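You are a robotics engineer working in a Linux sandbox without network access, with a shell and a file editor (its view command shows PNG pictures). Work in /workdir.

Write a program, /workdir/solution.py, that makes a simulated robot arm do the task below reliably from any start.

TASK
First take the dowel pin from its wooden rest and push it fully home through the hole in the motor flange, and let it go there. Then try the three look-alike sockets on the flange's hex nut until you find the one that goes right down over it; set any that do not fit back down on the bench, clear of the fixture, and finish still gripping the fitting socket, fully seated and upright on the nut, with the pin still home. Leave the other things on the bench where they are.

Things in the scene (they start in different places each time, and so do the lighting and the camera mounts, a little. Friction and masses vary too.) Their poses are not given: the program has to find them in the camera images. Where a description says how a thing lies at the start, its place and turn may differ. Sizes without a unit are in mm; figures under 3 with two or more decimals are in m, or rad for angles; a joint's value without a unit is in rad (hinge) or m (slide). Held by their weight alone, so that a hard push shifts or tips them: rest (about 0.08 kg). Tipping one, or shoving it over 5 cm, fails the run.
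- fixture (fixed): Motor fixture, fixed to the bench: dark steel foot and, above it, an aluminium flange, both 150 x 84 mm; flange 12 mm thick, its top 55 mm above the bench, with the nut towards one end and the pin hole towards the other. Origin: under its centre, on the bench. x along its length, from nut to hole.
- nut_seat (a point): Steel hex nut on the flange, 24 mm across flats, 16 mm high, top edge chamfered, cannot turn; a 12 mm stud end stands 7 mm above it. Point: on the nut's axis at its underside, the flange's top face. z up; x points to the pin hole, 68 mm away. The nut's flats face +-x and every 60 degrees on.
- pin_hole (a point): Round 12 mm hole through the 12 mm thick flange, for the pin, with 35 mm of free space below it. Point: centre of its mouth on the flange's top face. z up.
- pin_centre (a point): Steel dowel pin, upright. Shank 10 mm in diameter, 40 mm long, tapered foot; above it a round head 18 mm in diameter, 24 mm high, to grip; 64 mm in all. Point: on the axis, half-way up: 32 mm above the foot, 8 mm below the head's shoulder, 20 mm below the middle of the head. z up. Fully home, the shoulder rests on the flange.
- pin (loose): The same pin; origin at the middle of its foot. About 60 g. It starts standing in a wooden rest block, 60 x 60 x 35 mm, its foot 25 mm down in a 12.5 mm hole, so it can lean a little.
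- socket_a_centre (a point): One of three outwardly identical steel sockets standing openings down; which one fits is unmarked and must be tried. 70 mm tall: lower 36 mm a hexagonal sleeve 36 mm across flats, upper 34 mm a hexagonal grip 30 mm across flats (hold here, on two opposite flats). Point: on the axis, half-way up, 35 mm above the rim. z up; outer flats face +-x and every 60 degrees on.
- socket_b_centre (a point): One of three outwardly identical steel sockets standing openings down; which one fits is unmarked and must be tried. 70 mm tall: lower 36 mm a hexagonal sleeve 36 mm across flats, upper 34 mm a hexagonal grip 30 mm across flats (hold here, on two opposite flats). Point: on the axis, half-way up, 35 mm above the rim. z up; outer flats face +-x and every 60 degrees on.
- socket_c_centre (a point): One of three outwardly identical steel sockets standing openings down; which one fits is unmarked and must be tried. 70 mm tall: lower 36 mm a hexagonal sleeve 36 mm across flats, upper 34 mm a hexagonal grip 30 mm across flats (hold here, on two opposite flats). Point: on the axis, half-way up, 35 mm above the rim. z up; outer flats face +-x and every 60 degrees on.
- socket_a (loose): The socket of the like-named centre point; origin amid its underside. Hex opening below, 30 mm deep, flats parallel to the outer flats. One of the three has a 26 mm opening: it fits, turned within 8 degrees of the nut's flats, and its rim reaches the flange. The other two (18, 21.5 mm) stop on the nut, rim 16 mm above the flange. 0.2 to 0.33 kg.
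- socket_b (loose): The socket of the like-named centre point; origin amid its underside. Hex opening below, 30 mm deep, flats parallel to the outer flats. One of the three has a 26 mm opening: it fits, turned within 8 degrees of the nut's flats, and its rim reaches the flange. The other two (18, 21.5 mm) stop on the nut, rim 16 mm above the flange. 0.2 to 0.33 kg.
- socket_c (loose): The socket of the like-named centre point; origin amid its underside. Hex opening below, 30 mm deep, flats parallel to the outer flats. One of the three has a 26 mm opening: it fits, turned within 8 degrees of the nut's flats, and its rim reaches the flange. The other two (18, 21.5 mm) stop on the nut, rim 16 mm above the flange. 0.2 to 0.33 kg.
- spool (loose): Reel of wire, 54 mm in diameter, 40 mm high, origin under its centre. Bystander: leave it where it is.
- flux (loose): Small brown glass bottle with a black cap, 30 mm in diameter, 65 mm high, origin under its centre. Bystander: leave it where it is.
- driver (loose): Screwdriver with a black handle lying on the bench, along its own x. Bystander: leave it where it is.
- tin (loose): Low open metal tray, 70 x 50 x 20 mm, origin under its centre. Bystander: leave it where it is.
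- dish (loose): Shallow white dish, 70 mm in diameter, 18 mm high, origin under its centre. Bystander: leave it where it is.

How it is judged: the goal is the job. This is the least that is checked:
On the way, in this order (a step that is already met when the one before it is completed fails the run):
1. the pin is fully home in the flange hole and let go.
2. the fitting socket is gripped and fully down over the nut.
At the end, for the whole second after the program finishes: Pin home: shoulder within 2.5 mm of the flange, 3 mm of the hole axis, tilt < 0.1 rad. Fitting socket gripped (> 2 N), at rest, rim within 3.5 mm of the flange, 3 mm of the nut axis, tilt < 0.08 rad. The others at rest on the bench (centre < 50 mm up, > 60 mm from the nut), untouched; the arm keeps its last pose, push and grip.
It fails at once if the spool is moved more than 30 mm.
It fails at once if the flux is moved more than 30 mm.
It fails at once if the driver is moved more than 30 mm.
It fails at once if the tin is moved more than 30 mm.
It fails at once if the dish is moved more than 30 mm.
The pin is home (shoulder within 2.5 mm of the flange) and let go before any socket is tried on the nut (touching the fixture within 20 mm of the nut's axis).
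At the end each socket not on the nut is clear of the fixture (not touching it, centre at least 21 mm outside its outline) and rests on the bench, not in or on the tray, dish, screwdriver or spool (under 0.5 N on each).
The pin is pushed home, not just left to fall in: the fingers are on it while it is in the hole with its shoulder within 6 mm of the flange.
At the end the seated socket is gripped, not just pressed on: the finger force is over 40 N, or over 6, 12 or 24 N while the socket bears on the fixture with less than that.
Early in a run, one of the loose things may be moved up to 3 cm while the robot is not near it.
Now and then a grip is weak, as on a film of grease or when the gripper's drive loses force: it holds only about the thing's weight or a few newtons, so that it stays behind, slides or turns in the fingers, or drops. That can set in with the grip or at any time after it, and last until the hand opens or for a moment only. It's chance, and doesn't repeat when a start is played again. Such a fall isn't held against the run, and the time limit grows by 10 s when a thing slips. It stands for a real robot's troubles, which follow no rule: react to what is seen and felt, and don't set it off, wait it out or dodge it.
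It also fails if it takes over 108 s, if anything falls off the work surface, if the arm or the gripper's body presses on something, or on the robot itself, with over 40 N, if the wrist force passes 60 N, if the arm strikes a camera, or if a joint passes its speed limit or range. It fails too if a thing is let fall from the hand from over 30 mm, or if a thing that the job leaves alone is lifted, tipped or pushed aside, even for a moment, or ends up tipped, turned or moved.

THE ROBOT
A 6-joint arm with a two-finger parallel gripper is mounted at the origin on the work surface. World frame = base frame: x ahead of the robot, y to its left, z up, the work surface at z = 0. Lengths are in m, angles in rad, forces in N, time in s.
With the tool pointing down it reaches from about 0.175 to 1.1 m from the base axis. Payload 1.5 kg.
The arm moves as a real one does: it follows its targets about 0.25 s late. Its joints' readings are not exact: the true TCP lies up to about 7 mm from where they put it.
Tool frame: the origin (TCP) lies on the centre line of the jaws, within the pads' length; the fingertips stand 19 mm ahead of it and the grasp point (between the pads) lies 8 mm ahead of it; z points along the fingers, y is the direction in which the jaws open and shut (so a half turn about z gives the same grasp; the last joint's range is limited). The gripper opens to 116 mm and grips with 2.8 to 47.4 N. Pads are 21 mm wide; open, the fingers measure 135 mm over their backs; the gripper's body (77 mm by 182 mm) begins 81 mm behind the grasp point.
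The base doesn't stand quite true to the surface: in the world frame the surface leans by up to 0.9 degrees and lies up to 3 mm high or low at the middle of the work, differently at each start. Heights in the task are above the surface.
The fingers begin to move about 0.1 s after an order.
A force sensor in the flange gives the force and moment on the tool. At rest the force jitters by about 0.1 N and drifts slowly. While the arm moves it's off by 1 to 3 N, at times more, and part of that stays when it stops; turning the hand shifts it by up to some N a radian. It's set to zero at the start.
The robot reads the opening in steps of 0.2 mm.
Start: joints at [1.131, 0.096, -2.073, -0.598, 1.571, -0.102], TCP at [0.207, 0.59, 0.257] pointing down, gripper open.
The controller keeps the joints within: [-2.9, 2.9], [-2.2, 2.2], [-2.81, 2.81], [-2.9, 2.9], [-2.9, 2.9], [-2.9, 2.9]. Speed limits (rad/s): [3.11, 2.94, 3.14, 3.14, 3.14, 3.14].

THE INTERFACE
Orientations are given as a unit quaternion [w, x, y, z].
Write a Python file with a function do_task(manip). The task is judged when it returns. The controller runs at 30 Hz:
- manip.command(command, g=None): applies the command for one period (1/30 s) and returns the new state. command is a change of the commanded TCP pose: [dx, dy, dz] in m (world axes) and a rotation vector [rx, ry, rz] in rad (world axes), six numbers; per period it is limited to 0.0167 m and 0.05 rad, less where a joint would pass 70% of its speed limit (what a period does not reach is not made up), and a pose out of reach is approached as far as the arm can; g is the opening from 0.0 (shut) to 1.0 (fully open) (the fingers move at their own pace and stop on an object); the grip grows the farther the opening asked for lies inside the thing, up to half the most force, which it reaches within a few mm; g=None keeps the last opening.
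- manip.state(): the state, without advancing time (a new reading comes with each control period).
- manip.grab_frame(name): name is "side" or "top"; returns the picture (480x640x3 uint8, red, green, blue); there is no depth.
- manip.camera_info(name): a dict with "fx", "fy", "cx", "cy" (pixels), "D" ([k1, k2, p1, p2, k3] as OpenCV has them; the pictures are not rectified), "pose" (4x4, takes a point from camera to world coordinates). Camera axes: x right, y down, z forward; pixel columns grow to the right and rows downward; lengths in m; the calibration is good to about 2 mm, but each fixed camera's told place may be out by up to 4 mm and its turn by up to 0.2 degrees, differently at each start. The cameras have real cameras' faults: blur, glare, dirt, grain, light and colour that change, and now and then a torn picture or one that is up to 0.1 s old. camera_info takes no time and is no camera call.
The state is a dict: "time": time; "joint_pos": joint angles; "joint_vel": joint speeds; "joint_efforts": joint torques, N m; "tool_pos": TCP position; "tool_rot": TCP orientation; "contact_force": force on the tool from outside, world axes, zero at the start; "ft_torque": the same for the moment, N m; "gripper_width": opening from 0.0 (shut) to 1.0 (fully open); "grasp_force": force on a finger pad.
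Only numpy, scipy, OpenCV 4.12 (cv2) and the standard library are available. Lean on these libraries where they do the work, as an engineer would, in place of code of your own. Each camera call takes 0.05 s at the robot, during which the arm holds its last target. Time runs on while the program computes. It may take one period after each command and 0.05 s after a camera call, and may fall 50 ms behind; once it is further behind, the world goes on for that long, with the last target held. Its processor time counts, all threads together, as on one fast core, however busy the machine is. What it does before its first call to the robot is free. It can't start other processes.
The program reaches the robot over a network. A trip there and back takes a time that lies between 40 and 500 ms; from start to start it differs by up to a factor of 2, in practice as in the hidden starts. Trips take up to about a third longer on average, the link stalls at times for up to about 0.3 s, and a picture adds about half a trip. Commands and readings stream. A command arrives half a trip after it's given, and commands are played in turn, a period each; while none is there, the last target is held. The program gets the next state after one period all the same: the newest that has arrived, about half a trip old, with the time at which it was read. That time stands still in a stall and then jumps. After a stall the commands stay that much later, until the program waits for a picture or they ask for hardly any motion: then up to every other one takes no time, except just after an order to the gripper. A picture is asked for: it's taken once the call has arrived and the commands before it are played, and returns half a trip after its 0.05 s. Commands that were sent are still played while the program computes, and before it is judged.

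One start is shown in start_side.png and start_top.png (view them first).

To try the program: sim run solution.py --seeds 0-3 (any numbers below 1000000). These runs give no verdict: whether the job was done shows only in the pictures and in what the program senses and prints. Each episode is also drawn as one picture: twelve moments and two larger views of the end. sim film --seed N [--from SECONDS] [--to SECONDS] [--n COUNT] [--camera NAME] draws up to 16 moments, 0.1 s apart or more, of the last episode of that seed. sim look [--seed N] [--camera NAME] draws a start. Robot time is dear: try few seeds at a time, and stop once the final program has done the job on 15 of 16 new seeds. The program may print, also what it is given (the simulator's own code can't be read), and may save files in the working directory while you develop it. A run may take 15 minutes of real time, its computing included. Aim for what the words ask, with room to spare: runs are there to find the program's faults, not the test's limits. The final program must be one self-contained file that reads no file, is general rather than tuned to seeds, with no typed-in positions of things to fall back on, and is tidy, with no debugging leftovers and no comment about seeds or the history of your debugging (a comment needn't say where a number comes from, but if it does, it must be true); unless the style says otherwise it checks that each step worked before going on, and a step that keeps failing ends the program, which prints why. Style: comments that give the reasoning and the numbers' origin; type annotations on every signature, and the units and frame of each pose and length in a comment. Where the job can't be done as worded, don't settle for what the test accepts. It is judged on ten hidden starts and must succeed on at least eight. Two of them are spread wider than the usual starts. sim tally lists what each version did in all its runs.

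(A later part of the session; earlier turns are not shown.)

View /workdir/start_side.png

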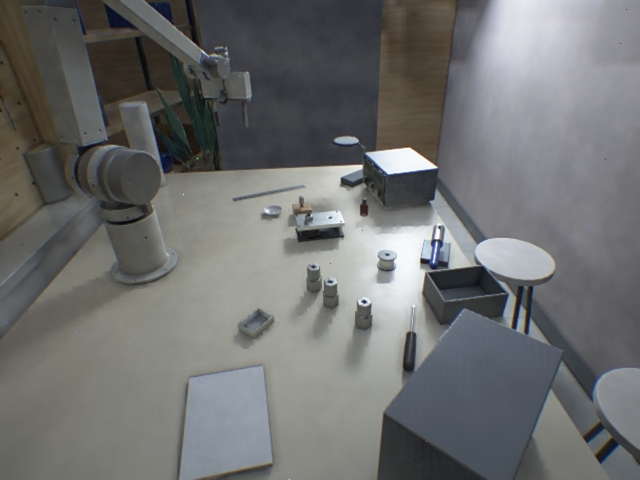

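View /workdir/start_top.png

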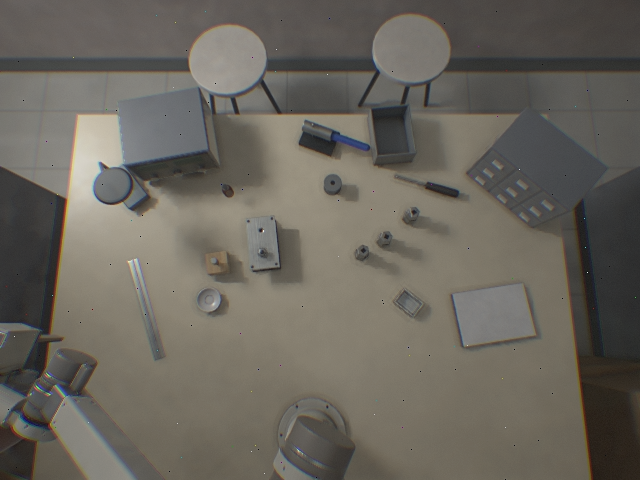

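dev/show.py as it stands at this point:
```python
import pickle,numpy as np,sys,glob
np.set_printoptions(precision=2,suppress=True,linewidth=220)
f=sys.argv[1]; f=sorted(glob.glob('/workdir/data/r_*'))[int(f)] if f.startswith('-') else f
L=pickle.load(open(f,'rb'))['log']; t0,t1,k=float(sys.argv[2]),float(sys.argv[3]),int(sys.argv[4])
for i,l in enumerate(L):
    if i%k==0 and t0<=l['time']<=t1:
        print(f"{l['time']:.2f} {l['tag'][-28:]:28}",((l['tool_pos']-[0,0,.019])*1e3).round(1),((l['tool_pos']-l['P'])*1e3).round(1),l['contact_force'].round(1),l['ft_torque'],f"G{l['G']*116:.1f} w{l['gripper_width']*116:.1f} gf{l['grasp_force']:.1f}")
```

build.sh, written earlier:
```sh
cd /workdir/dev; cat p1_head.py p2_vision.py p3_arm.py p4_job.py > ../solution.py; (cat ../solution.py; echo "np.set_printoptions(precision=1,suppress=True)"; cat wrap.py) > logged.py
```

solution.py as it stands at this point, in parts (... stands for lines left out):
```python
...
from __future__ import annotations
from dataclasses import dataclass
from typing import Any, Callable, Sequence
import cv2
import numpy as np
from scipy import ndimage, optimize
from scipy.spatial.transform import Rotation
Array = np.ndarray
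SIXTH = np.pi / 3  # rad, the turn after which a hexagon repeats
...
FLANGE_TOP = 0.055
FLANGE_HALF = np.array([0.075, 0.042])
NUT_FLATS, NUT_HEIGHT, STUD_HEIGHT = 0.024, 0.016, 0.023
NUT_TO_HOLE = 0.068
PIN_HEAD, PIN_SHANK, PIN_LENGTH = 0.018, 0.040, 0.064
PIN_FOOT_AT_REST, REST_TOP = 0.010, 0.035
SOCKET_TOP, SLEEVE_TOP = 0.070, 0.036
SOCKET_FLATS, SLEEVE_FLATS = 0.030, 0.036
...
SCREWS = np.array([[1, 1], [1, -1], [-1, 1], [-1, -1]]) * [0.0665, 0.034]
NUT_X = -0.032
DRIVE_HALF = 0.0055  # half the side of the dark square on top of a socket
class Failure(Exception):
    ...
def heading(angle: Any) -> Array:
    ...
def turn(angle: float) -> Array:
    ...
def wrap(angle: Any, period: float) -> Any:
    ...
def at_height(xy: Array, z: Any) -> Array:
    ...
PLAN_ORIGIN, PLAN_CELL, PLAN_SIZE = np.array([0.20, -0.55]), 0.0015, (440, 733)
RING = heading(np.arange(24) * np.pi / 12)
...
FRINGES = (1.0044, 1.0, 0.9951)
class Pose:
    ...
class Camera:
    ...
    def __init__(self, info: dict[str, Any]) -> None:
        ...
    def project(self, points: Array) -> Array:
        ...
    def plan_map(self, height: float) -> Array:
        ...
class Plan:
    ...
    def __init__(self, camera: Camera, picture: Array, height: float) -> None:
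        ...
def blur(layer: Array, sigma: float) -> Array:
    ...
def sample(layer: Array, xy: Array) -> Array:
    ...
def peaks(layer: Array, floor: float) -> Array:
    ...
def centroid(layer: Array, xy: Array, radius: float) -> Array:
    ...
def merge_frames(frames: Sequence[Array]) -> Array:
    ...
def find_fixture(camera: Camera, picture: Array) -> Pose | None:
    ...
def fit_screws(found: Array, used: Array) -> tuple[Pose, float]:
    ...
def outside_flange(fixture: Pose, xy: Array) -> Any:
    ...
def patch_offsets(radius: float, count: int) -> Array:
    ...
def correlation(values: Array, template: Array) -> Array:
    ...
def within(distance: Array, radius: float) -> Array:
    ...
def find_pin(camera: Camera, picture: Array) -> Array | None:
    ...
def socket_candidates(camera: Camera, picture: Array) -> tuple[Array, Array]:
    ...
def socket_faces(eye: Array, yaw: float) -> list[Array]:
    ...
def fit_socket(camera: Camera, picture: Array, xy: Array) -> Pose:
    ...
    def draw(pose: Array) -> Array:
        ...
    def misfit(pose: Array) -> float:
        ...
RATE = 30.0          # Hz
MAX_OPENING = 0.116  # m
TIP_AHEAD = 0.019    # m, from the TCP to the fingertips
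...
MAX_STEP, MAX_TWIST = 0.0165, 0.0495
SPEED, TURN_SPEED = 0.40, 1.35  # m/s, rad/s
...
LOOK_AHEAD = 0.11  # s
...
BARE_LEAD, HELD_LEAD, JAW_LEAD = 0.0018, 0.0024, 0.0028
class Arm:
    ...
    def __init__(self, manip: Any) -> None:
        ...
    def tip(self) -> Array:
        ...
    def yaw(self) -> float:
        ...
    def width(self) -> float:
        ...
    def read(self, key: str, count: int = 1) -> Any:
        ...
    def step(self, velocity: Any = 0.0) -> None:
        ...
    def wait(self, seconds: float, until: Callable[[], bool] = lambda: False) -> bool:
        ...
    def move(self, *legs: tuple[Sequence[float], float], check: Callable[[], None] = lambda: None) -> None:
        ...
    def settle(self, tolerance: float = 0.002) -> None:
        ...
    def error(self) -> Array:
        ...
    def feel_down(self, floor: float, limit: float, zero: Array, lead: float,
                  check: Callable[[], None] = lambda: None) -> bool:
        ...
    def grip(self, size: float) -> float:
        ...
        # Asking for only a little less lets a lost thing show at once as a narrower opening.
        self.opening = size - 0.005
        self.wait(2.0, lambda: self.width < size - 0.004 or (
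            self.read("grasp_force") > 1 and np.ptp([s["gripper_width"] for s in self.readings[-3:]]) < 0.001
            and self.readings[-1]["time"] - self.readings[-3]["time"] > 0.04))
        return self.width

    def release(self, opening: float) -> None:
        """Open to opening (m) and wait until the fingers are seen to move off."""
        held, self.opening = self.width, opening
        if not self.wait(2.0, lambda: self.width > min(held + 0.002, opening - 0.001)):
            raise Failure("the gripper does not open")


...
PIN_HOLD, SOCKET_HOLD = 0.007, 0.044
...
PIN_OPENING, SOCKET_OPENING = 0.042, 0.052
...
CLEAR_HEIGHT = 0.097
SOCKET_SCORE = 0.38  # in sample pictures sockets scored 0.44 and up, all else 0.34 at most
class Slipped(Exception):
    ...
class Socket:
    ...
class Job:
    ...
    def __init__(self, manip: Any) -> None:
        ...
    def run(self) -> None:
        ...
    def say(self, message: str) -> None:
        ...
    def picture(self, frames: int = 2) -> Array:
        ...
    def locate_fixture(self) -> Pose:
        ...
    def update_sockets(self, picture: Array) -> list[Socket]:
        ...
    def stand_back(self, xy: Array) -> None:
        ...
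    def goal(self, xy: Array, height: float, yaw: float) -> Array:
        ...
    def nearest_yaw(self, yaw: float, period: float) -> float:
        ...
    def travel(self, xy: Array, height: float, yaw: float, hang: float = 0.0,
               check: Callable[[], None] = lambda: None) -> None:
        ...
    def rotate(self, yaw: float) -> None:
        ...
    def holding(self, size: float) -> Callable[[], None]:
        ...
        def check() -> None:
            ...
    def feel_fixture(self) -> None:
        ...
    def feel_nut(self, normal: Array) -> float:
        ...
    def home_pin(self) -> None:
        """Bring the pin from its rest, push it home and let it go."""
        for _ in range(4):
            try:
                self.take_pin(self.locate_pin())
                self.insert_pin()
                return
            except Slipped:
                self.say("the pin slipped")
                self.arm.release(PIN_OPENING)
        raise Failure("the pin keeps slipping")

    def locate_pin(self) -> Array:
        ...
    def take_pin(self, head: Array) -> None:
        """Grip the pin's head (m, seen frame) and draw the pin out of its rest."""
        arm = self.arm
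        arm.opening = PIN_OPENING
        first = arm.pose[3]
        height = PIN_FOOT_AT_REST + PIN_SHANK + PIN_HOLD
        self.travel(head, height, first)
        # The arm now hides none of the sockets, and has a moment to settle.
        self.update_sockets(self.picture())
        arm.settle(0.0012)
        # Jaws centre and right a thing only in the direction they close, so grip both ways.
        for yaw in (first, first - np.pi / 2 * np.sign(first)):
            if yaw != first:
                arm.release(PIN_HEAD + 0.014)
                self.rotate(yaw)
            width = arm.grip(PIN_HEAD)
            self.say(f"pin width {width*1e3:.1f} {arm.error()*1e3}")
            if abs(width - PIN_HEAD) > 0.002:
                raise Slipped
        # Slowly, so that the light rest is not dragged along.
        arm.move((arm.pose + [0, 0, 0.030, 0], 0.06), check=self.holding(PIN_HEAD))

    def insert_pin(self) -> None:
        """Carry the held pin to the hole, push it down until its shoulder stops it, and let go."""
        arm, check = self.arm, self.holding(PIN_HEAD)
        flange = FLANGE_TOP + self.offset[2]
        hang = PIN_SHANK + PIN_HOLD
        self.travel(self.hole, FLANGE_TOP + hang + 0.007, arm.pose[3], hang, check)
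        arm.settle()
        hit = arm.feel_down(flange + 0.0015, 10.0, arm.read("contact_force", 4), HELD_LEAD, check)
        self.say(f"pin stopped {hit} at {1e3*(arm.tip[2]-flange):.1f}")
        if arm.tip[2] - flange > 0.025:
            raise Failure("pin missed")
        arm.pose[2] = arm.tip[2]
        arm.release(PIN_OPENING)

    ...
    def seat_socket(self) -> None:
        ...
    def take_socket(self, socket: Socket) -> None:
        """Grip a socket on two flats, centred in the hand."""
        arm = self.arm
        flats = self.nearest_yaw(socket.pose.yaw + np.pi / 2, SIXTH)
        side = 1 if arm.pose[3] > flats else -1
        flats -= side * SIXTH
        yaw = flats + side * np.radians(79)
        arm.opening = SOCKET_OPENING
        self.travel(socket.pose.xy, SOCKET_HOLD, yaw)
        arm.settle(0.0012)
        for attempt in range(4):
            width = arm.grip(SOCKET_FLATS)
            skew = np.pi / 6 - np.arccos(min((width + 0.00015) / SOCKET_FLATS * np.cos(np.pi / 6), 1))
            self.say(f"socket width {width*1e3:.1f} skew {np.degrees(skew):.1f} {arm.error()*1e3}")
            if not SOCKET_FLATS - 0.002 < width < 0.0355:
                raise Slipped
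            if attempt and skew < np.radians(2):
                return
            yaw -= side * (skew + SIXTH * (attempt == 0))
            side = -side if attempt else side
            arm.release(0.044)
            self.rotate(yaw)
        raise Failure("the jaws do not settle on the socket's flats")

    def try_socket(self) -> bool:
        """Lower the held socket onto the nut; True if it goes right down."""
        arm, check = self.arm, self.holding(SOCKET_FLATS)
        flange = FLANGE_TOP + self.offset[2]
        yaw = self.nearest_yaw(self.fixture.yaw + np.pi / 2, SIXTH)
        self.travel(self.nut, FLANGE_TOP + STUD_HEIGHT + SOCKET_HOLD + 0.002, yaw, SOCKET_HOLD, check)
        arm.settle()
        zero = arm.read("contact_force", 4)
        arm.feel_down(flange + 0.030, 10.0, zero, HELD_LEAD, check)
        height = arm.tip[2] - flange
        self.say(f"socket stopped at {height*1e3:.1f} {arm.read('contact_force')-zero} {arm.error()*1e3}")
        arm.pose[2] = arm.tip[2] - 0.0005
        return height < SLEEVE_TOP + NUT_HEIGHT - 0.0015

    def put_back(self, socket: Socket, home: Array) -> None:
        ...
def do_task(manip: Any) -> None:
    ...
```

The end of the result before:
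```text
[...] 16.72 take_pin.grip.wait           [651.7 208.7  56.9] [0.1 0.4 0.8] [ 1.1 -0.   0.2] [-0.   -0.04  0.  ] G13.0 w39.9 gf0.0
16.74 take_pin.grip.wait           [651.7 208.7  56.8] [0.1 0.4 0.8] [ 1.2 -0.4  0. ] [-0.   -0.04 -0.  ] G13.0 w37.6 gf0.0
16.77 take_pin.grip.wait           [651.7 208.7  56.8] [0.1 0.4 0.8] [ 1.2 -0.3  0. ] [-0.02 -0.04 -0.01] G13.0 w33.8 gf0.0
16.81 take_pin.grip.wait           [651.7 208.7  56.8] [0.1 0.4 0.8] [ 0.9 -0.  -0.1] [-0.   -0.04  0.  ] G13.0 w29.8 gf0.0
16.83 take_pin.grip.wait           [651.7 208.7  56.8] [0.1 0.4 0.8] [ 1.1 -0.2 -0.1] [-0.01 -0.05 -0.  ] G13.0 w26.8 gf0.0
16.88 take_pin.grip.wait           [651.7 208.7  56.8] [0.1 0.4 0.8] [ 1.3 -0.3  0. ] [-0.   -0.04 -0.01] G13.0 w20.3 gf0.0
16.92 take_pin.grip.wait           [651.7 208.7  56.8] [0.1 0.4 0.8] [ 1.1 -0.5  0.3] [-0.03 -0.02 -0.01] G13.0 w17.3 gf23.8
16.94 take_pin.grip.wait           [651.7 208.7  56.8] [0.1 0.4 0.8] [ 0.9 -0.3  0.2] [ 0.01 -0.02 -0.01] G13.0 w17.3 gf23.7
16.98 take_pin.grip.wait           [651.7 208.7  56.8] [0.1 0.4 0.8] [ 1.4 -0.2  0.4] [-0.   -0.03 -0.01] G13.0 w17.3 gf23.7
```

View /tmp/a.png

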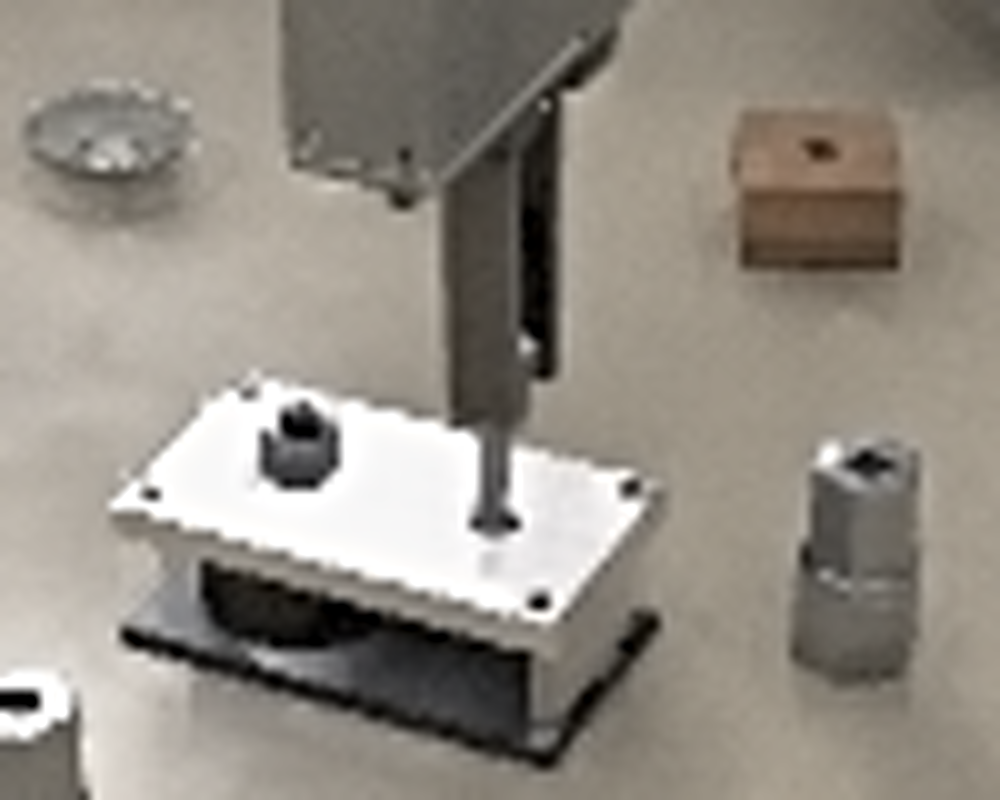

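```bash
cd /workdir; python3 dev/show.py -1 47.1 52.8 2 | cut -c1-170 | cut -c1-6,36-; python3 dev/show.py -1 22.5 29.5 6 | cut -c1-6,36-
```

```text
47.15 [ 441.  -161.    40.7] [0.6 0.3 1.6] [-9.9  4.2  0.2] [ 0.01  0.05 -0.13] G25.0 w52.1 gf0.0
47.22 [ 440.8 -161.    40.4] [0.4 0.4 1.4] [-10.3   4.3   0.5] [ 0.01  0.04 -0.12] G25.0 w52.1 gf0.0
47.28 [ 440.7 -161.    40.2] [0.3 0.4 1.2] [-10.2   4.5   0.4] [ 0.01  0.04 -0.12] G25.0 w51.1 gf0.0
47.36 [ 440.7 -160.9   40.1] [0.3 0.4 1. ] [-10.1   4.1   0.2] [ 0.01  0.04 -0.12] G25.0 w43.9 gf0.0
47.42 [ 440.7 -160.9   40. ] [0.3 0.4 0.9] [-10.1   4.    0.4] [ 0.01  0.07 -0.12] G25.0 w36.7 gf0.0
47.48 [ 440.7 -160.9   40. ] [0.3 0.4 0.9] [-10.4   4.3   0.6] [ 0.03  0.11 -0.12] G25.0 w32.9 gf23.7
47.55 [ 440.7 -160.9   40. ] [0.3 0.4 0.9] [-10.5   4.4   1.5] [ 0.05  0.15 -0.14] G44.0 w32.9 gf23.7
47.62 [ 440.7 -160.9   40. ] [0.3 0.4 0.9] [-10.    4.    0.3] [-0.    0.04 -0.11] G44.0 w31.3 gf4.3
47.69 [ 440.7 -161.    40. ] [0.3 0.4 0.9] [-9.8  4.1  1.5] [-0.01 -0.01 -0.12] G44.0 w29.8 gf23.7
47.75 [ 440.7 -161.    40. ] [0.3 0.4 0.9] [-9.6  4.   1.4] [-0.01 -0.01 -0.11] G44.0 w29.8 gf23.7
47.82 [ 440.7 -160.9   40. ] [0.3 0.4 0.9] [-9.5  3.9  0.5] [-0.    0.04 -0.12] G44.0 w33.4 gf0.0
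47.88 [ 440.7 -160.9   39.9] [0.3 0.4 0.9] [-10.1   4.    0.3] [-0.01  0.04 -0.11] G44.0 w40.5 gf0.0
47.95 [ 440.7 -160.9   39.9] [0.3 0.4 0.9] [-10.2   4.4   0.2] [ 0.01  0.03 -0.13] G44.0 w43.1 gf0.0
48.02 [ 440.7 -160.9   39.9] [0.3 0.4 0.9] [-10.    4.3   0.2] [ 0.    0.04 -0.12] G44.0 w43.7 gf0.0
48.08 [ 440.7 -160.9   39.9] [0.3 0.4 0.9] [-10.    4.3   0.3] [ 0.02  0.04 -0.13] G44.0 w43.9 gf0.0
48.16 [ 440.7 -160.9   39.9] [0.3 0.4 0.9] [-10.1   4.    0.2] [ 0.02  0.05 -0.13] G44.0 w44.1 gf0.0
48.22 [ 440.7 -160.9   39.9] [0.3 0.4 0.9] [-9.3  4.1  0.2] [-0.    0.05 -0.12] G44.0 w44.1 gf0.0
48.29 [ 440.7 -160.9   39.9] [0.3 0.4 0.9] [-9.9  4.   0.6] [ 0.    0.04 -0.12] G44.0 w44.1 gf0.0
48.36 [ 440.7 -160.9   39.9] [0.3 0.4 0.9] [-10.1   3.6   0.1] [ 0.    0.03 -0.12] G44.0 w44.1 gf0.0
48.42 [ 440.7 -160.9   39.9] [0.3 0.4 0.9] [-10.1   3.4   0.2] [-0.01  0.03 -0.09] G44.0 w44.1 gf0.0
48.49 [ 440.7 -160.9   39.9] [0.3 0.4 0.9] [-10.2   2.8   0.5] [-0.01  0.04 -0.09] G44.0 w44.1 gf0.0
48.55 [ 440.7 -160.9   39.9] [0.3 0.4 0.9] [-9.3  1.7  0.1] [-0.    0.04 -0.1 ] G44.0 w44.1 gf0.0
48.62 [ 440.7 -160.9   39.9] [0.3 0.4 0.9] [-9.4  1.1 -0.1] [-0.    0.05 -0.08] G44.0 w44.1 gf0.0
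48.69 [ 440.7 -160.9   39.9] [0.3 0.4 0.9] [-8.6  1.2 -0.4] [ 0.    0.04 -0.07] G44.0 w44.1 gf0.0
48.76 [ 440.7 -160.9   39.9] [0.3 0.4 0.9] [-7.5  0.9  0.1] [-0.    0.02 -0.06] G44.0 w44.1 gf0.0
48.83 [ 440.7 -160.9   39.9] [0.3 0.4 0.9] [-8.   0.6  0.3] [-0.01  0.03 -0.04] G44.0 w44.1 gf0.0
48.88 [ 440.7 -160.9   39.9] [0.3 0.4 0.9] [-7.5 -0.1  0.5] [ 0.    0.03 -0.03] G44.0 w44.1 gf0.0
48.95 [ 440.7 -160.9   39.9] [0.3 0.4 0.9] [-7.3 -0.1  0.6] [-0.    0.01 -0.04] G44.0 w44.1 gf0.0
49.02 [ 440.7 -160.9   39.9] [0.3 0.4 0.9] [-5.8 -1.1  0.6] [-0.    0.01 -0.03] G44.0 w44.1 gf0.0
49.08 [ 440.7 -160.9   39.9] [0.3 0.4 0.9] [-6.1 -1.4  0.9] [-0.    0.02 -0.  ] G44.0 w44.1 gf0.0
49.16 [ 440.7 -160.9   39.9] [0.3 0.4 0.9] [-5.1 -1.6  0.6] [ 0.01  0.01 -0.02] G44.0 w44.1 gf0.0
49.23 [ 440.7 -160.9   39.9] [0.3 0.4 0.9] [-4.8 -0.6  0.1] [-0.01  0.01  0.  ] G25.0 w44.1 gf0.0
49.28 [ 440.7 -160.9   39.9] [0.3 0.4 0.9] [-5.1 -1.   0.3] [-0.01  0.02 -0.  ] G25.0 w44.1 gf0.0
49.36 [ 440.7 -160.9   39.9] [0.3 0.4 0.9] [-4.8 -1.2  0.1] [-0.01  0.03  0.  ] G25.0 w44.1 gf0.0
49.42 [ 440.7 -160.9   39.9] [0.3 0.4 0.9] [-4.6 -1.5  0. ] [-0.01  0.02 -0.01] G25.0 w43.1 gf0.0
49.48 [ 440.6 -160.9   39.9] [0.2 0.5 0.8] [-5.3 -0.8 -0.3] [ 0.08  0.09 -0.01] G25.0 w36.9 gf0.1
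49.55 [ 440.6 -160.9   39.9] [0.2 0.5 0.8] [-4.5 -1.5  1.6] [-0.06 -0.05 -0.01] G25.0 w31.5 gf23.7
49.62 [ 440.6 -160.9   39.9] [0.2 0.5 0.8] [-4.4 -1.5  0.7] [ 0.   -0.03 -0.01] G25.0 w31.5 gf23.7
49.69 [ 440.6 -160.9   39.9] [0.2 0.5 0.8] [-4.2 -1.2  0.7] [ 0.02 -0.03 -0.03] G44.0 w31.5 gf23.7
49.74 [ 440.6 -160.9   39.9] [0.2 0.5 0.8] [-4.3 -1.5  0.9] [ 0.04 -0.03 -0.01] G44.0 w31.5 gf23.7
49.82 [ 440.6 -160.9   39.9] [0.2 0.5 0.8] [-4.6 -1.1  0.9] [ 0.06 -0.04 -0.01] G44.0 w31.5 gf23.7
49.89 [ 440.6 -160.9   39.9] [0.2 0.5 0.8] [-4.6 -1.2  0.4] [ 0.02  0.   -0.01] G44.0 w33.1 gf0.0
49.95 [ 440.6 -160.9   39.9] [0.2 0.5 0.8] [-4.6 -1.4  0.5] [0.   0.02 0.  ] G44.0 w38.8 gf0.0
50.02 [ 440.6 -160.9   39.9] [0.2 0.5 0.8] [-4.6 -1.3  0.4] [ 0.    0.   -0.01] G44.0 w42.7 gf0.0
50.08 [ 440.6 -160.9   39.9] [0.2 0.5 0.8] [-4.5 -1.2  0.3] [-0.    0.01 -0.02] G44.0 w43.7 gf0.0
50.16 [ 440.6 -160.9   39.9] [0.2 0.5 0.8] [-4.6 -1.5  0.7] [ 0.    0.01 -0.01] G44.0 w43.9 gf0.0
50.23 [ 440.6 -160.9   39.9] [0.2 0.5 0.8] [-4.5 -1.4  0.5] [-0.    0.01 -0.01] G44.0 w44.1 gf0.0
50.28 [ 440.6 -160.9   39.9] [0.2 0.5 0.8] [-4.5 -1.1  0.6] [-0.01  0.01 -0.01] G44.0 w44.1 gf0.0
50.35 [ 440.6 -160.9   39.9] [0.2 0.5 0.8] [-4.5 -1.2  0.4] [-0.01  0.01 -0.01] G44.0 w44.1 gf0.0
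50.42 [ 440.6 -160.9   39.9] [0.2 0.5 0.8] [-4.4 -1.3  0.8] [-0.  0.  0.] G25.0 w44.1 gf0.0
50.49 [ 440.6 -160.9   39.9] [0.2 0.5 0.8] [-3.9 -1.2  1. ] [ 0.01  0.   -0.  ] G25.0 w44.1 gf0.0
50.55 [ 440.6 -160.9   39.9] [0.2 0.5 0.8] [-4.  -1.7  1. ] [ 0.01  0.01 -0.01] G25.0 w44.1 gf0.0
50.62 [ 440.6 -160.9   39.9] [0.2 0.5 0.8] [-3.7 -1.3  0.9] [ 0.   -0.01 -0.  ] G25.0 w42.6 gf0.0
50.69 [ 440.5 -160.9   39.8] [0.1 0.5 0.7] [-4.  -1.3  0.7] [-0.    0.01 -0.  ] G25.0 w35.9 gf0.0
50.75 [ 440.5 -160.9   39.7] [0.1 0.5 0.6] [-3.8 -1.2  5.1] [ 0.11  0.01 -0.03] G25.0 w32.5 gf23.7
50.83 [ 440.5 -160.9   39.7] [0.1 0.5 0.6] [-3.6 -1.2  5.1] [ 0.12 -0.01 -0.02] G25.0 w32.5 gf23.7
50.88 [ 440.5 -160.9   39.7] [0.1 0.5 0.6] [-3.6 -1.2  5.2] [ 0.13  0.01 -0.02] G44.0 w32.5 gf23.7
50.96 [ 440.5 -160.9   39.7] [0.1 0.5 0.6] [-3.7 -1.1  5.3] [ 0.12 -0.   -0.03] G44.0 w32.5 gf23.7
51.02 [ 440.5 -160.9   39.7] [0.1 0.5 0.6] [-3.5 -0.9  5.2] [ 0.13 -0.01 -0.03] G44.0 w32.5 gf23.7
51.08 [ 440.5 -160.9   39.7] [0.1 0.5 0.6] [-2.9 -1.5  1.7] [-0.02 -0.12 -0.  ] G44.0 w33.4 gf0.5
51.16 [ 440.4 -160.9   39.6] [-0.   0.4  0.5] [-4.4 -1.1  0.2] [0.01 0.01 0.  ] G44.0 w40.3 gf0.0
51.23 [ 440.4 -160.9   39.6] [-0.   0.4  0.6] [-4.  -1.5  0.6] [ 0.01  0.   -0.  ] G44.0 w43.1 gf0.0
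51.28 [ 440.4 -160.9   39.6] [-0.   0.4  0.6] [-3.9 -1.4  0.6] [ 0.01  0.02 -0.  ] G44.0 w43.7 gf0.0
51.36 [ 440.4 -160.9   39.6] [-0.   0.4  0.6] [-3.9 -1.6  0.5] [ 0.    0.02 -0.  ] G44.0 w43.9 gf0.0
51.42 [ 440.4 -160.9   39.6] [-0.   0.4  0.6] [-3.7 -1.2  0.4] [-0.01  0.01  0.01] G44.0 w44.1 gf0.0
51.49 [ 440.4 -160.9   39.6] [-0.   0.4  0.6] [-4.  -1.5  0.5] [-0.01  0.02 -0.02] G44.0 w44.1 gf0.0
51.56 [ 440.4 -160.9   39.6] [-0.   0.4  0.6] [-4.4 -1.4  0.2] [-0.    0.01 -0.02] G44.0 w44.1 gf0.0
51.62 [ 440.4 -160.9   39.6] [-0.   0.4  0.6] [-4.4 -1.3  0.4] [-0.    0.01 -0.01] G44.0 w44.1 gf0.0
51.68 [ 440.4 -160.9   39.6] [-0.   0.4  0.6] [-4.5 -1.1 -0.1] [ 0.    0.01 -0.01] G25.0 w44.1 gf0.0
51.75 [ 440.4 -160.9   39.6] [-0.   0.4  0.6] [-4.8 -0.8  0.6] [-0.01  0.   -0.01] G25.0 w44.1 gf0.0
51.83 [ 440.4 -160.9   39.6] [-0.   0.4  0.6] [-4.9 -1.2  0.9] [-0.01  0.   -0.01] G25.0 w44.1 gf0.0
51.89 [ 440.4 -160.9   39.6] [-0.   0.4  0.6] [-5.1 -0.9  0.5] [-0.01  0.02 -0.01] G25.0 w42.6 gf0.0
51.95 [ 440.4 -160.9   39.6] [-0.   0.4  0.6] [-5.3 -1.   0.4] [-0.    0.01 -0.01] G25.0 w36.9 gf0.0
52.02 [ 440.4 -160.9   39.6] [-0.   0.4  0.6] [-5.4 -1.1  0.9] [ 0.04  0.01 -0.01] G25.0 w30.8 gf23.7
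52.08 [ 440.4 -160.9   39.6] [-0.   0.4  0.6] [-5.4 -1.2  1. ] [ 0.03  0.07 -0.01] G25.0 w30.8 gf23.7
52.15 [ 440.4 -160.9   39.6] [-0.   0.4  0.6] [-5.3 -1.1  0.8] [0.02 0.08 0.  ] G44.0 w30.8 gf23.7
52.23 [ 440.4 -160.9   39.6] [-0.   0.4  0.6] [-5.4 -1.4  1.1] [0.03 0.09 0.  ] G44.0 w30.8 gf23.7
52.28 [ 440.4 -160.9   39.6] [-0.   0.4  0.6] [-5.4 -1.2  1.1] [ 0.02  0.1  -0.01] G44.0 w30.8 gf23.7
52.35 [ 440.4 -160.9   39.6] [-0.   0.4  0.6] [-5.  -1.   0.3] [-0.    0.02 -0.  ] G44.0 w31.7 gf0.1
52.42 [ 440.4 -160.9   39.6] [-0.   0.4  0.6] [-5.1 -1.   0.5] [-0.    0.02 -0.01] G44.0 w38.0 gf0.0
52.48 [ 440.4 -160.9   39.6] [-0.   0.4  0.6] [-5.1 -0.9  0.2] [ 0.    0.03 -0.  ] G44.0 w42.6 gf0.0
52.56 [ 440.4 -160.9   39.6] [-0.   0.4  0.6] [-5.1 -0.9  0.4] [-0.    0.01 -0.02] G44.0 w43.7 gf0.0
52.62 [ 440.4 -160.9   39.6] [-0.   0.4  0.6] [-5.1 -0.9  0.4] [-0.01  0.02 -0.01] G44.0 w43.9 gf0.0
52.69 [ 440.4 -160.9   39.6] [-0.   0.4  0.6] [-5.2 -0.8  0.5] [-0.01  0.02 -0.02] G44.0 w44.1 gf0.0
52.75 [ 440.4 -160.9   39.6] [-0.   0.4  0.6] [-5.2 -1.1  0.4] [ 0.01  0.01 -0.01] G44.0 w44.1 gf0.0
22.66 [605.  191.5  94.7] [0.2 0.4 3.1] [-4.6 -1.  -0.1] [-0.    0.01  0.  ] G13.0 w17.7 gf10.3
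22.86 [605.1 191.5  93.5] [0.2 0.4 3.2] [-4.3 -0.7  0.1] [ 0.01 -0.01 -0.01] G13.0 w17.7 gf10.3
23.06 [605.  191.5  92.2] [0.2 0.4 3.1] [-4.7 -0.7 -0.3] [-0.01 -0.01 -0.  ] G13.0 w17.7 gf10.3
23.25 [605.  191.5  91. ] [0.2 0.4 3.2] [-4.6 -1.1 -0.2] [-0.01  0.01 -0.  ] G13.0 w17.7 gf10.3
23.46 [605.  191.5  89.6] [0.2 0.4 3.2] [-4.6 -0.8 -0.3] [0.01 0.   0.02] G13.0 w17.7 gf10.3
23.65 [605.  191.5  88.4] [0.2 0.4 3.2] [-4.9 -1.  -0.3] [-0. -0. -0.] G13.0 w17.7 gf10.3
23.85 [605.  191.5  87.2] [0.2 0.4 3.3] [-4.3 -1.3 -0.3] [-0.01  0.   -0.  ] G13.0 w17.7 gf10.3
24.06 [605.  191.5  85.8] [0.2 0.4 3.2] [-4.6 -0.9 -0.8] [ 0. -0.  0.] G13.0 w17.7 gf10.3
24.26 [605.  191.5  84.6] [0.2 0.4 3.2] [-4.6 -1.  -0.3] [-0.01 -0.01 -0.  ] G13.0 w17.7 gf10.3
24.45 [605.  191.5  83.3] [0.2 0.4 3.2] [-4.7 -1.  -0.2] [ 0.  0. -0.] G13.0 w17.7 gf10.3
24.65 [605.1 191.5  82.1] [0.2 0.4 3.2] [-4.6 -0.7 -0.6] [ 0.01 -0.   -0.01] G13.0 w17.7 gf10.3
24.85 [605.  191.5  80.8] [0.2 0.4 3.2] [-4.2 -1.2 -0.2] [-0.   -0.   -0.01] G13.0 w17.7 gf10.3
25.06 [605.  191.5  79.5] [0.2 0.4 3.2] [-4.6 -0.9 -0.7] [-0.   -0.   -0.01] G13.0 w17.7 gf10.3
25.25 [605.1 191.5  78.3] [0.2 0.4 3.2] [-4.3 -0.9 -0.2] [-0.   -0.01  0.  ] G13.0 w17.7 gf10.3
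25.46 [605.1 191.5  76.9] [0.2 0.4 3.2] [-4.6 -1.1 -0.4] [ 0.01 -0.01 -0.  ] G13.0 w17.7 gf10.3
25.65 [605.1 191.5  75.7] [0.2 0.4 3.3] [-4.4 -0.9 -0.5] [-0.01 -0.   -0.  ] G13.0 w17.7 gf10.3
25.85 [605.1 191.5  74.4] [0.2 0.4 3.3] [-4.  -0.6 -0.5] [ 0.02 -0.01  0.  ] G13.0 w17.7 gf10.3
26.05 [605.1 191.4  73.2] [0.2 0.4 3.2] [-4.  -1.1 -0.3] [-0.   -0.   -0.01] G13.0 w17.7 gf10.3
26.25 [605.1 191.4  71.9] [0.2 0.4 3.2] [-4.3 -1.1 -0.8] [-0.01 -0.01 -0.01] G13.0 w17.7 gf10.3
26.45 [605.1 191.4  70.6] [0.2 0.3 3.3] [-4.7 -1.2 -0.6] [-0.01  0.01  0.  ] G13.0 w17.7 gf10.3
26.64 [605.1 191.4  69.4] [0.2 0.3 3.3] [-4.5 -1.1 -0.4] [ 0.01  0.01 -0.  ] G13.0 w17.7 gf10.3
26.85 [605.1 191.4  68.1] [0.2 0.3 3.2] [-4.6 -1.1 -0.2] [ 0.01 -0.01 -0.  ] G13.0 w17.7 gf10.3
27.06 [605.1 191.4  66.8] [0.2 0.3 3.2] [-4.5 -0.8 -0.4] [ 0.02 -0.01 -0.01] G13.0 w17.7 gf10.3
27.25 [605.1 191.4  65.5] [0.2 0.3 3.3] [-4.6 -1.2 -0.4] [ 0.01 -0.   -0.  ] G13.0 w17.7 gf10.3
27.45 [605.1 191.4  64.2] [0.2 0.3 3.2] [-4.4 -0.9 -1. ] [-0.   -0.02 -0.  ] G13.0 w17.7 gf10.3
27.65 [605.1 191.4  63. ] [0.2 0.3 3.2] [-4.6 -1.2 -0.8] [ 0.01 -0.01  0.  ] G13.0 w17.7 gf10.3
27.86 [605.1 191.4  61.6] [0.2 0.3 3.2] [-4.5 -1.  -0.3] [-0.   -0.02  0.01] G13.0 w17.7 gf10.3
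28.05 [605.1 191.4  60.4] [0.2 0.3 3.2] [-4.2 -0.8 -0.4] [ 0.02 -0.01 -0.02] G13.0 w17.7 gf10.3
28.26 [605.1 191.4  59.1] [0.2 0.3 3.2] [-4.6 -1.1 -0.4] [ 0.02 -0.02 -0.  ] G13.0 w17.7 gf10.3
28.45 [605.1 191.4  57.9] [0.2 0.3 3.3] [-4.3 -1.2 -0.4] [ 0.01 -0.03 -0.02] G13.0 w17.7 gf10.3
28.65 [605.1 191.4  56.6] [0.2 0.3 3.2] [-4.6 -1.3 -0.4] [ 0.01 -0.03 -0.  ] G13.0 w17.7 gf10.3
28.86 [605.3 191.5  55.5] [0.5 0.3 3.2] [-4.3 -1.2  1.3] [-0.02 -0.01 -0.02] G13.0 w17.7 gf10.3
29.06 [605.2 191.5  54.2] [0.4 0.3 3.1] [-4.3 -1.2  0.9] [-0.05 -0.01 -0.01] G13.0 w17.7 gf10.3
29.26 [605.2 191.5  53. ] [0.4 0.3 3.2] [-4.4 -1.3  1.1] [-0.07 -0.02 -0.01] G13.0 w17.7 gf10.3
29.46 [605.2 191.5  51.8] [0.4 0.3 0.4] [-4.3 -1.2  1.4] [-0.05 -0.01 -0.  ] G42.0 w17.7 gf10.3
```

```bash
cd /workdir; python3 dev/show.py -1 17.6 22.5 5 | cut -c1-6,36- | awk '{print $1,$(NF-2),$(NF-1),$NF}' | tr '\n' ';'; cd dev; python3 - <<'E'
s=open('p3_arm.py').read()
a=s.index("    def grip("); b=s.index("    def release(")
s=s[:a]+'''    def grip(self, size: float, snug: float) -> float:
        """Close at full force on a thing of size (m) until the width reads snug (m) or less, or
        stops shrinking; returns that width (m).

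        The pads' friction can lock a thing aslant, which shows as extra width. Each fresh
        squeeze was seen to right it by a degree or two, so the jaws knead it."""
        # Asking for only a little less lets a lost thing show at once as a narrower opening.
        shut = size - 0.005
        self.opening = shut
        self.wait(2.0, lambda: self.width < shut + 0.001 or self.squeezing())
        for _ in range(5):
            before = self.width
            if before <= snug:
                break
            for _ in range(2):
                self.opening = before + 0.0008
                self.wait(0.17)
                self.opening = shut
                self.wait(0.17)
            self.wait(0.2)
            self.wait(1.0, self.squeezing)
            print('   knead',round(before*1e3,1),round(self.width*1e3,1))
            if self.width > before - 0.0001:
                break
        return self.width

    def squeezing(self) -> bool:
        """Whether the last three readings show the fingers at rest on something."""
        recent = self.readings[-3:]
        return (recent[-1]["time"] - recent[0]["time"] > 0.04  # the clock stands still in a stall
                and min(state["grasp_force"] for state in recent) > 1
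                and np.ptp([state["gripper_width"] for state in recent]) < 0.001)

'''+s[b:]
open('p3_arm.py','w').write(s)
s=open('p4_job.py').read()
s=s.replace("arm.release(PIN_HEAD + 0.014)","arm.release(PIN_OPENING)").replace("arm.grip(PIN_HEAD)","arm.grip(PIN_HEAD, 0.0176)")
a=s.index("        flats = self.nearest_yaw(socket"); b=s.index("    def try_socket")
s=s[:a]+'''        corners = self.nearest_yaw(socket.pose.yaw, SIXTH)
        arm.opening = SOCKET_OPENING
        self.travel(socket.pose.xy, SOCKET_HOLD, corners)
        arm.settle(0.0012)
        arm.opening = 0.0347
        arm.wait(0.45)
        arm.opening = SOCKET_OPENING
        arm.wait(0.15)
        self.rotate(corners - np.pi / 2 * np.sign(corners))
        width = arm.grip(SOCKET_FLATS, 0.0301)
        self.say(f"socket width {width*1e3:.1f} {arm.error()*1e3}")
        if abs(width - SOCKET_FLATS) > 0.001:
            raise Slipped

'''+s[b:]
open('p4_job.py','w').write(s)
E
sh build.sh; (cat ../solution.py; cat <<'E'
np.set_printoptions(precision=1,suppress=True)
def _trials(self,xy,top,depth,offs,name):
    arm=self.arm; fl=FLANGE_TOP+self.offset[2]; p0=self.goal(xy,top,arm.pose[3])
    for ox,oy in offs:
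        d=(ox*heading(p0[3])+oy*heading(p0[3]+np.pi/2))/1e3
        arm.move((p0+[0,0,.004,0],.06),(p0+[*d,.004,0],.03),(p0+[*d,0,0],.03)); arm.settle(.0008); z=arm.read('contact_force',4)
        hit=arm.feel_down(fl+depth,12,z,HELD_LEAD)
        e=(arm.tip[:2]-p0[:2])@turn(p0[3])
        self.say(f"{name} off {ox,oy} hit {hit} H {1e3*(arm.tip[2]-fl):.1f} at {e*1e3} F {(arm.read('contact_force')-z)[:2]@turn(p0[3])} w{arm.width*1e3:.1f} gf{arm.read('grasp_force'):.1f}")
        arm.move(([*arm.pose[:2],p0[2],p0[3]],.05))
_ins=Job.insert_pin
def ins(self):
    arm=self.arm; self.travel(self.hole,FLANGE_TOP+.052,arm.pose[3],.047)
    _trials(self,self.hole,FLANGE_TOP+.050,.038,[(0,0),(0,2),(0,-3),(0,4),(3,0),(-3,0)],'pin'); arm.move((self.goal(self.hole,FLANGE_TOP+.054,arm.pose[3]),.05)); 
    self.travel=lambda *a,**k:None; _ins(self); del self.travel
Job.insert_pin=ins
_try=Job.try_socket
def tr(self):
    r=_try(self)
    if r:
        self.arm.move((self.goal(self.nut,FLANGE_TOP+.064,self.arm.pose[3]),.04))
        _trials(self,self.nut,FLANGE_TOP+.063,.052,[(0,1.5),(0,-2.5),(1.5,0),(-2.5,0),(0,3.5)],'sock')
    return r
Job.try_socket=tr
E
cat wrap.py) > probe4.py; cd ..; sim run dev/probe4.py --seeds 0,3
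```

```text
17.69 G13.0 w23.9 gf0.3;17.86 G13.0 w17.5 gf23.5;18.02 G13.0 w17.7 gf10.5;18.18 G13.0 w17.7 gf10.3;18.36 G13.0 w17.7 gf10.3;18.52 G13.0 w17.7 gf10.3;18.68 G13.0 w17.7 gf10.3;18.85 G13.0 w17.7 gf10.3;19.02 G13.0 w17.7 gf10.3;19.19 G13.0 w17.7 gf10.3;19.36 G13.0 w17.7 gf10.3;19.52 G13.0 w17.7 gf10.3;19.68 G13.0 w17.7 gf10.3;19.86 G13.0 w17.7 gf10.3;20.02 G13.0 w17.7 gf10.3;20.19 G13.0 w17.7 gf10.3;20.36 G13.0 w17.7 gf10.3;20.52 G13.0 w17.7 gf10.3;20.68 G13.0 w17.7 gf10.3;20.86 G13.0 w17.7 gf10.3;21.02 G13.0 w17.7 gf10.3;21.18 G13.0 w17.7 gf10.3;21.35 G13.0 w17.7 gf10.3;21.52 G13.0 w17.7 gf10.3;21.68 G13.0 w17.7 gf10.3;21.86 G13.0 w17.7 gf10.3;22.02 G13.0 w17.7 gf10.3;22.18 G13.0 w17.7 gf10.3;22.35 G13.0 w17.7 gf10.3;seed 0: ran (50.21 s, 0.39 s of it while the program computed)
  peaks (forces smoothed over 0.04 s; joint_speed as a share of its limit): {'wrist_N': 31.17, 'joint_speed': 0.43}
  printed:
     13.6 s  nut felt [-7.5 -3.  -0.4] mm from where it was seen
     15.9 s  socket moved 16.5
     17.0 s  pin width 17.3 [ 0.3 -0.1 -0.2 -0. ]
       knead 17.9 17.9
     20.2 s  pin width 17.9 [-0.1 -0.1 -0.5 -0. ]
     25.7 s  pin off (0, 0) hit True H 44.8 at [1.8 0.5] F [-0.5 -1. ] w17.9 gf23.6
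     30.8 s  pin off (0, 2) hit False H 38.0 at [-0.7  2. ] F [0.5 3. ] w17.7 gf23.0
     34.9 s  pin off (0, -3) hit True H 45.5 at [ 1.  -2.9] F [-0.9 -0.8] w17.7 gf23.6
     38.9 s  pin off (0, 4) hit False H 37.9 at [-0.7  3.9] F [0.5 0.1] w17.5 gf23.3
     42.2 s  pin off (3, 0) hit True H 45.3 at [4.9 0.3] F [-0.6 -1. ] w17.7 gf23.6
     45.2 s  pin off (-3, 0) hit True H 45.2 at [-1.4  0.3] F [-0.3 -1.2] w17.7 gf23.7
     48.8 s  pin stopped True at 45.2
    Stopped: pin missed
seed 3: ran (109.02 s, 0.47 s of it while the program computed)
  peaks (forces smoothed over 0.04 s; joint_speed as a share of its limit): {'wrist_N': 53.06, 'joint_speed': 0.46}
  printed:
     15.4 s  nut felt [-3.8  0.  -5.9] mm from where it was seen
     17.9 s  socket moved 20.2
     19.1 s  pin width 17.3 [-0.2 -0.2  0.1 -0. ]
       knead 17.7 17.7
     22.4 s  pin width 17.7 [-0.6 -0.5 -0.1 -0. ]
     28.3 s  pin off (0, 0) hit False H 37.9 at [-0.1 -0.2] F [-0.2 -0.4] w17.3 gf23.7
     33.3 s  pin off (0, 2) hit False H 38.0 at [1.9 1.4] F [-2.9 -4.9] w17.3 gf23.8
     38.1 s  pin off (0, -3) hit False H 37.9 at [ 2.  -2.8] F [-3.5  7.3] w17.3 gf23.9
     41.5 s  pin off (0, 4) hit True H 48.3 at [2.6 3.7] F [-2.   0.7] w17.3 gf23.7
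     44.3 s  pin off (3, 0) hit True H 48.1 at [ 5.2 -0.2] F [-3.   1.2] w17.3 gf23.7
     48.5 s  pin off (-3, 0) hit False H 38.0 at [-2.9 -0.1] F [ 2.3 -0.5] w17.3 gf23.7
     58.7 s  pin stopped True at 8.7
       knead 30.4 30.4
     65.0 s  socket width 30.4 [ 0.  -0.2  0.1 -0. ]
     69.0 s  socket stopped at 60.2 [-2.7  0.6 11.4] [-0.7 -0.3 -2.4 -0. ]
     72.2 s  put down -0.1
     77.1 s  socket width 29.8 [0.3 0.3 0.1 0.7]
     84.5 s  socket stopped at 45.8 [-4.2 -0.5  9.1] [-0.2 -0.2 -2.4 -0.2]
     89.7 s  sock off (0, 1.5) hit False H 52.0 at [-0.3  1.4] F [ 0.2 -5.4] w29.8 gf23.7
     93.2 s  sock off (0, -2.5) hit True H 58.6 at [ 1.6 -3.7] F [-0.3  4.7] w30.2 gf23.8
     97.5 s  sock off (1.5, 0) hit False H 51.9 at [1.3 0.2] F [ 0.5 -0.2] w29.8 gf23.7
    101.7 s  sock off (-2.5, 0) hit False H 51.9 at [-2.5  0. ] F [-0.   0.3] w29.8 gf23.7
    107.1 s  sock off (0, 3.5) hit True H 60.3 at [2.5 1.9] F [1.5 1.8] w29.8 gf23.7
    107.5 s  the fitting socket is seated
seed 0 drawn, picture: /workdir/pics/film_35_0.png
seed 3 drawn, picture: /workdir/pics/film_35_3.png
2 run
```

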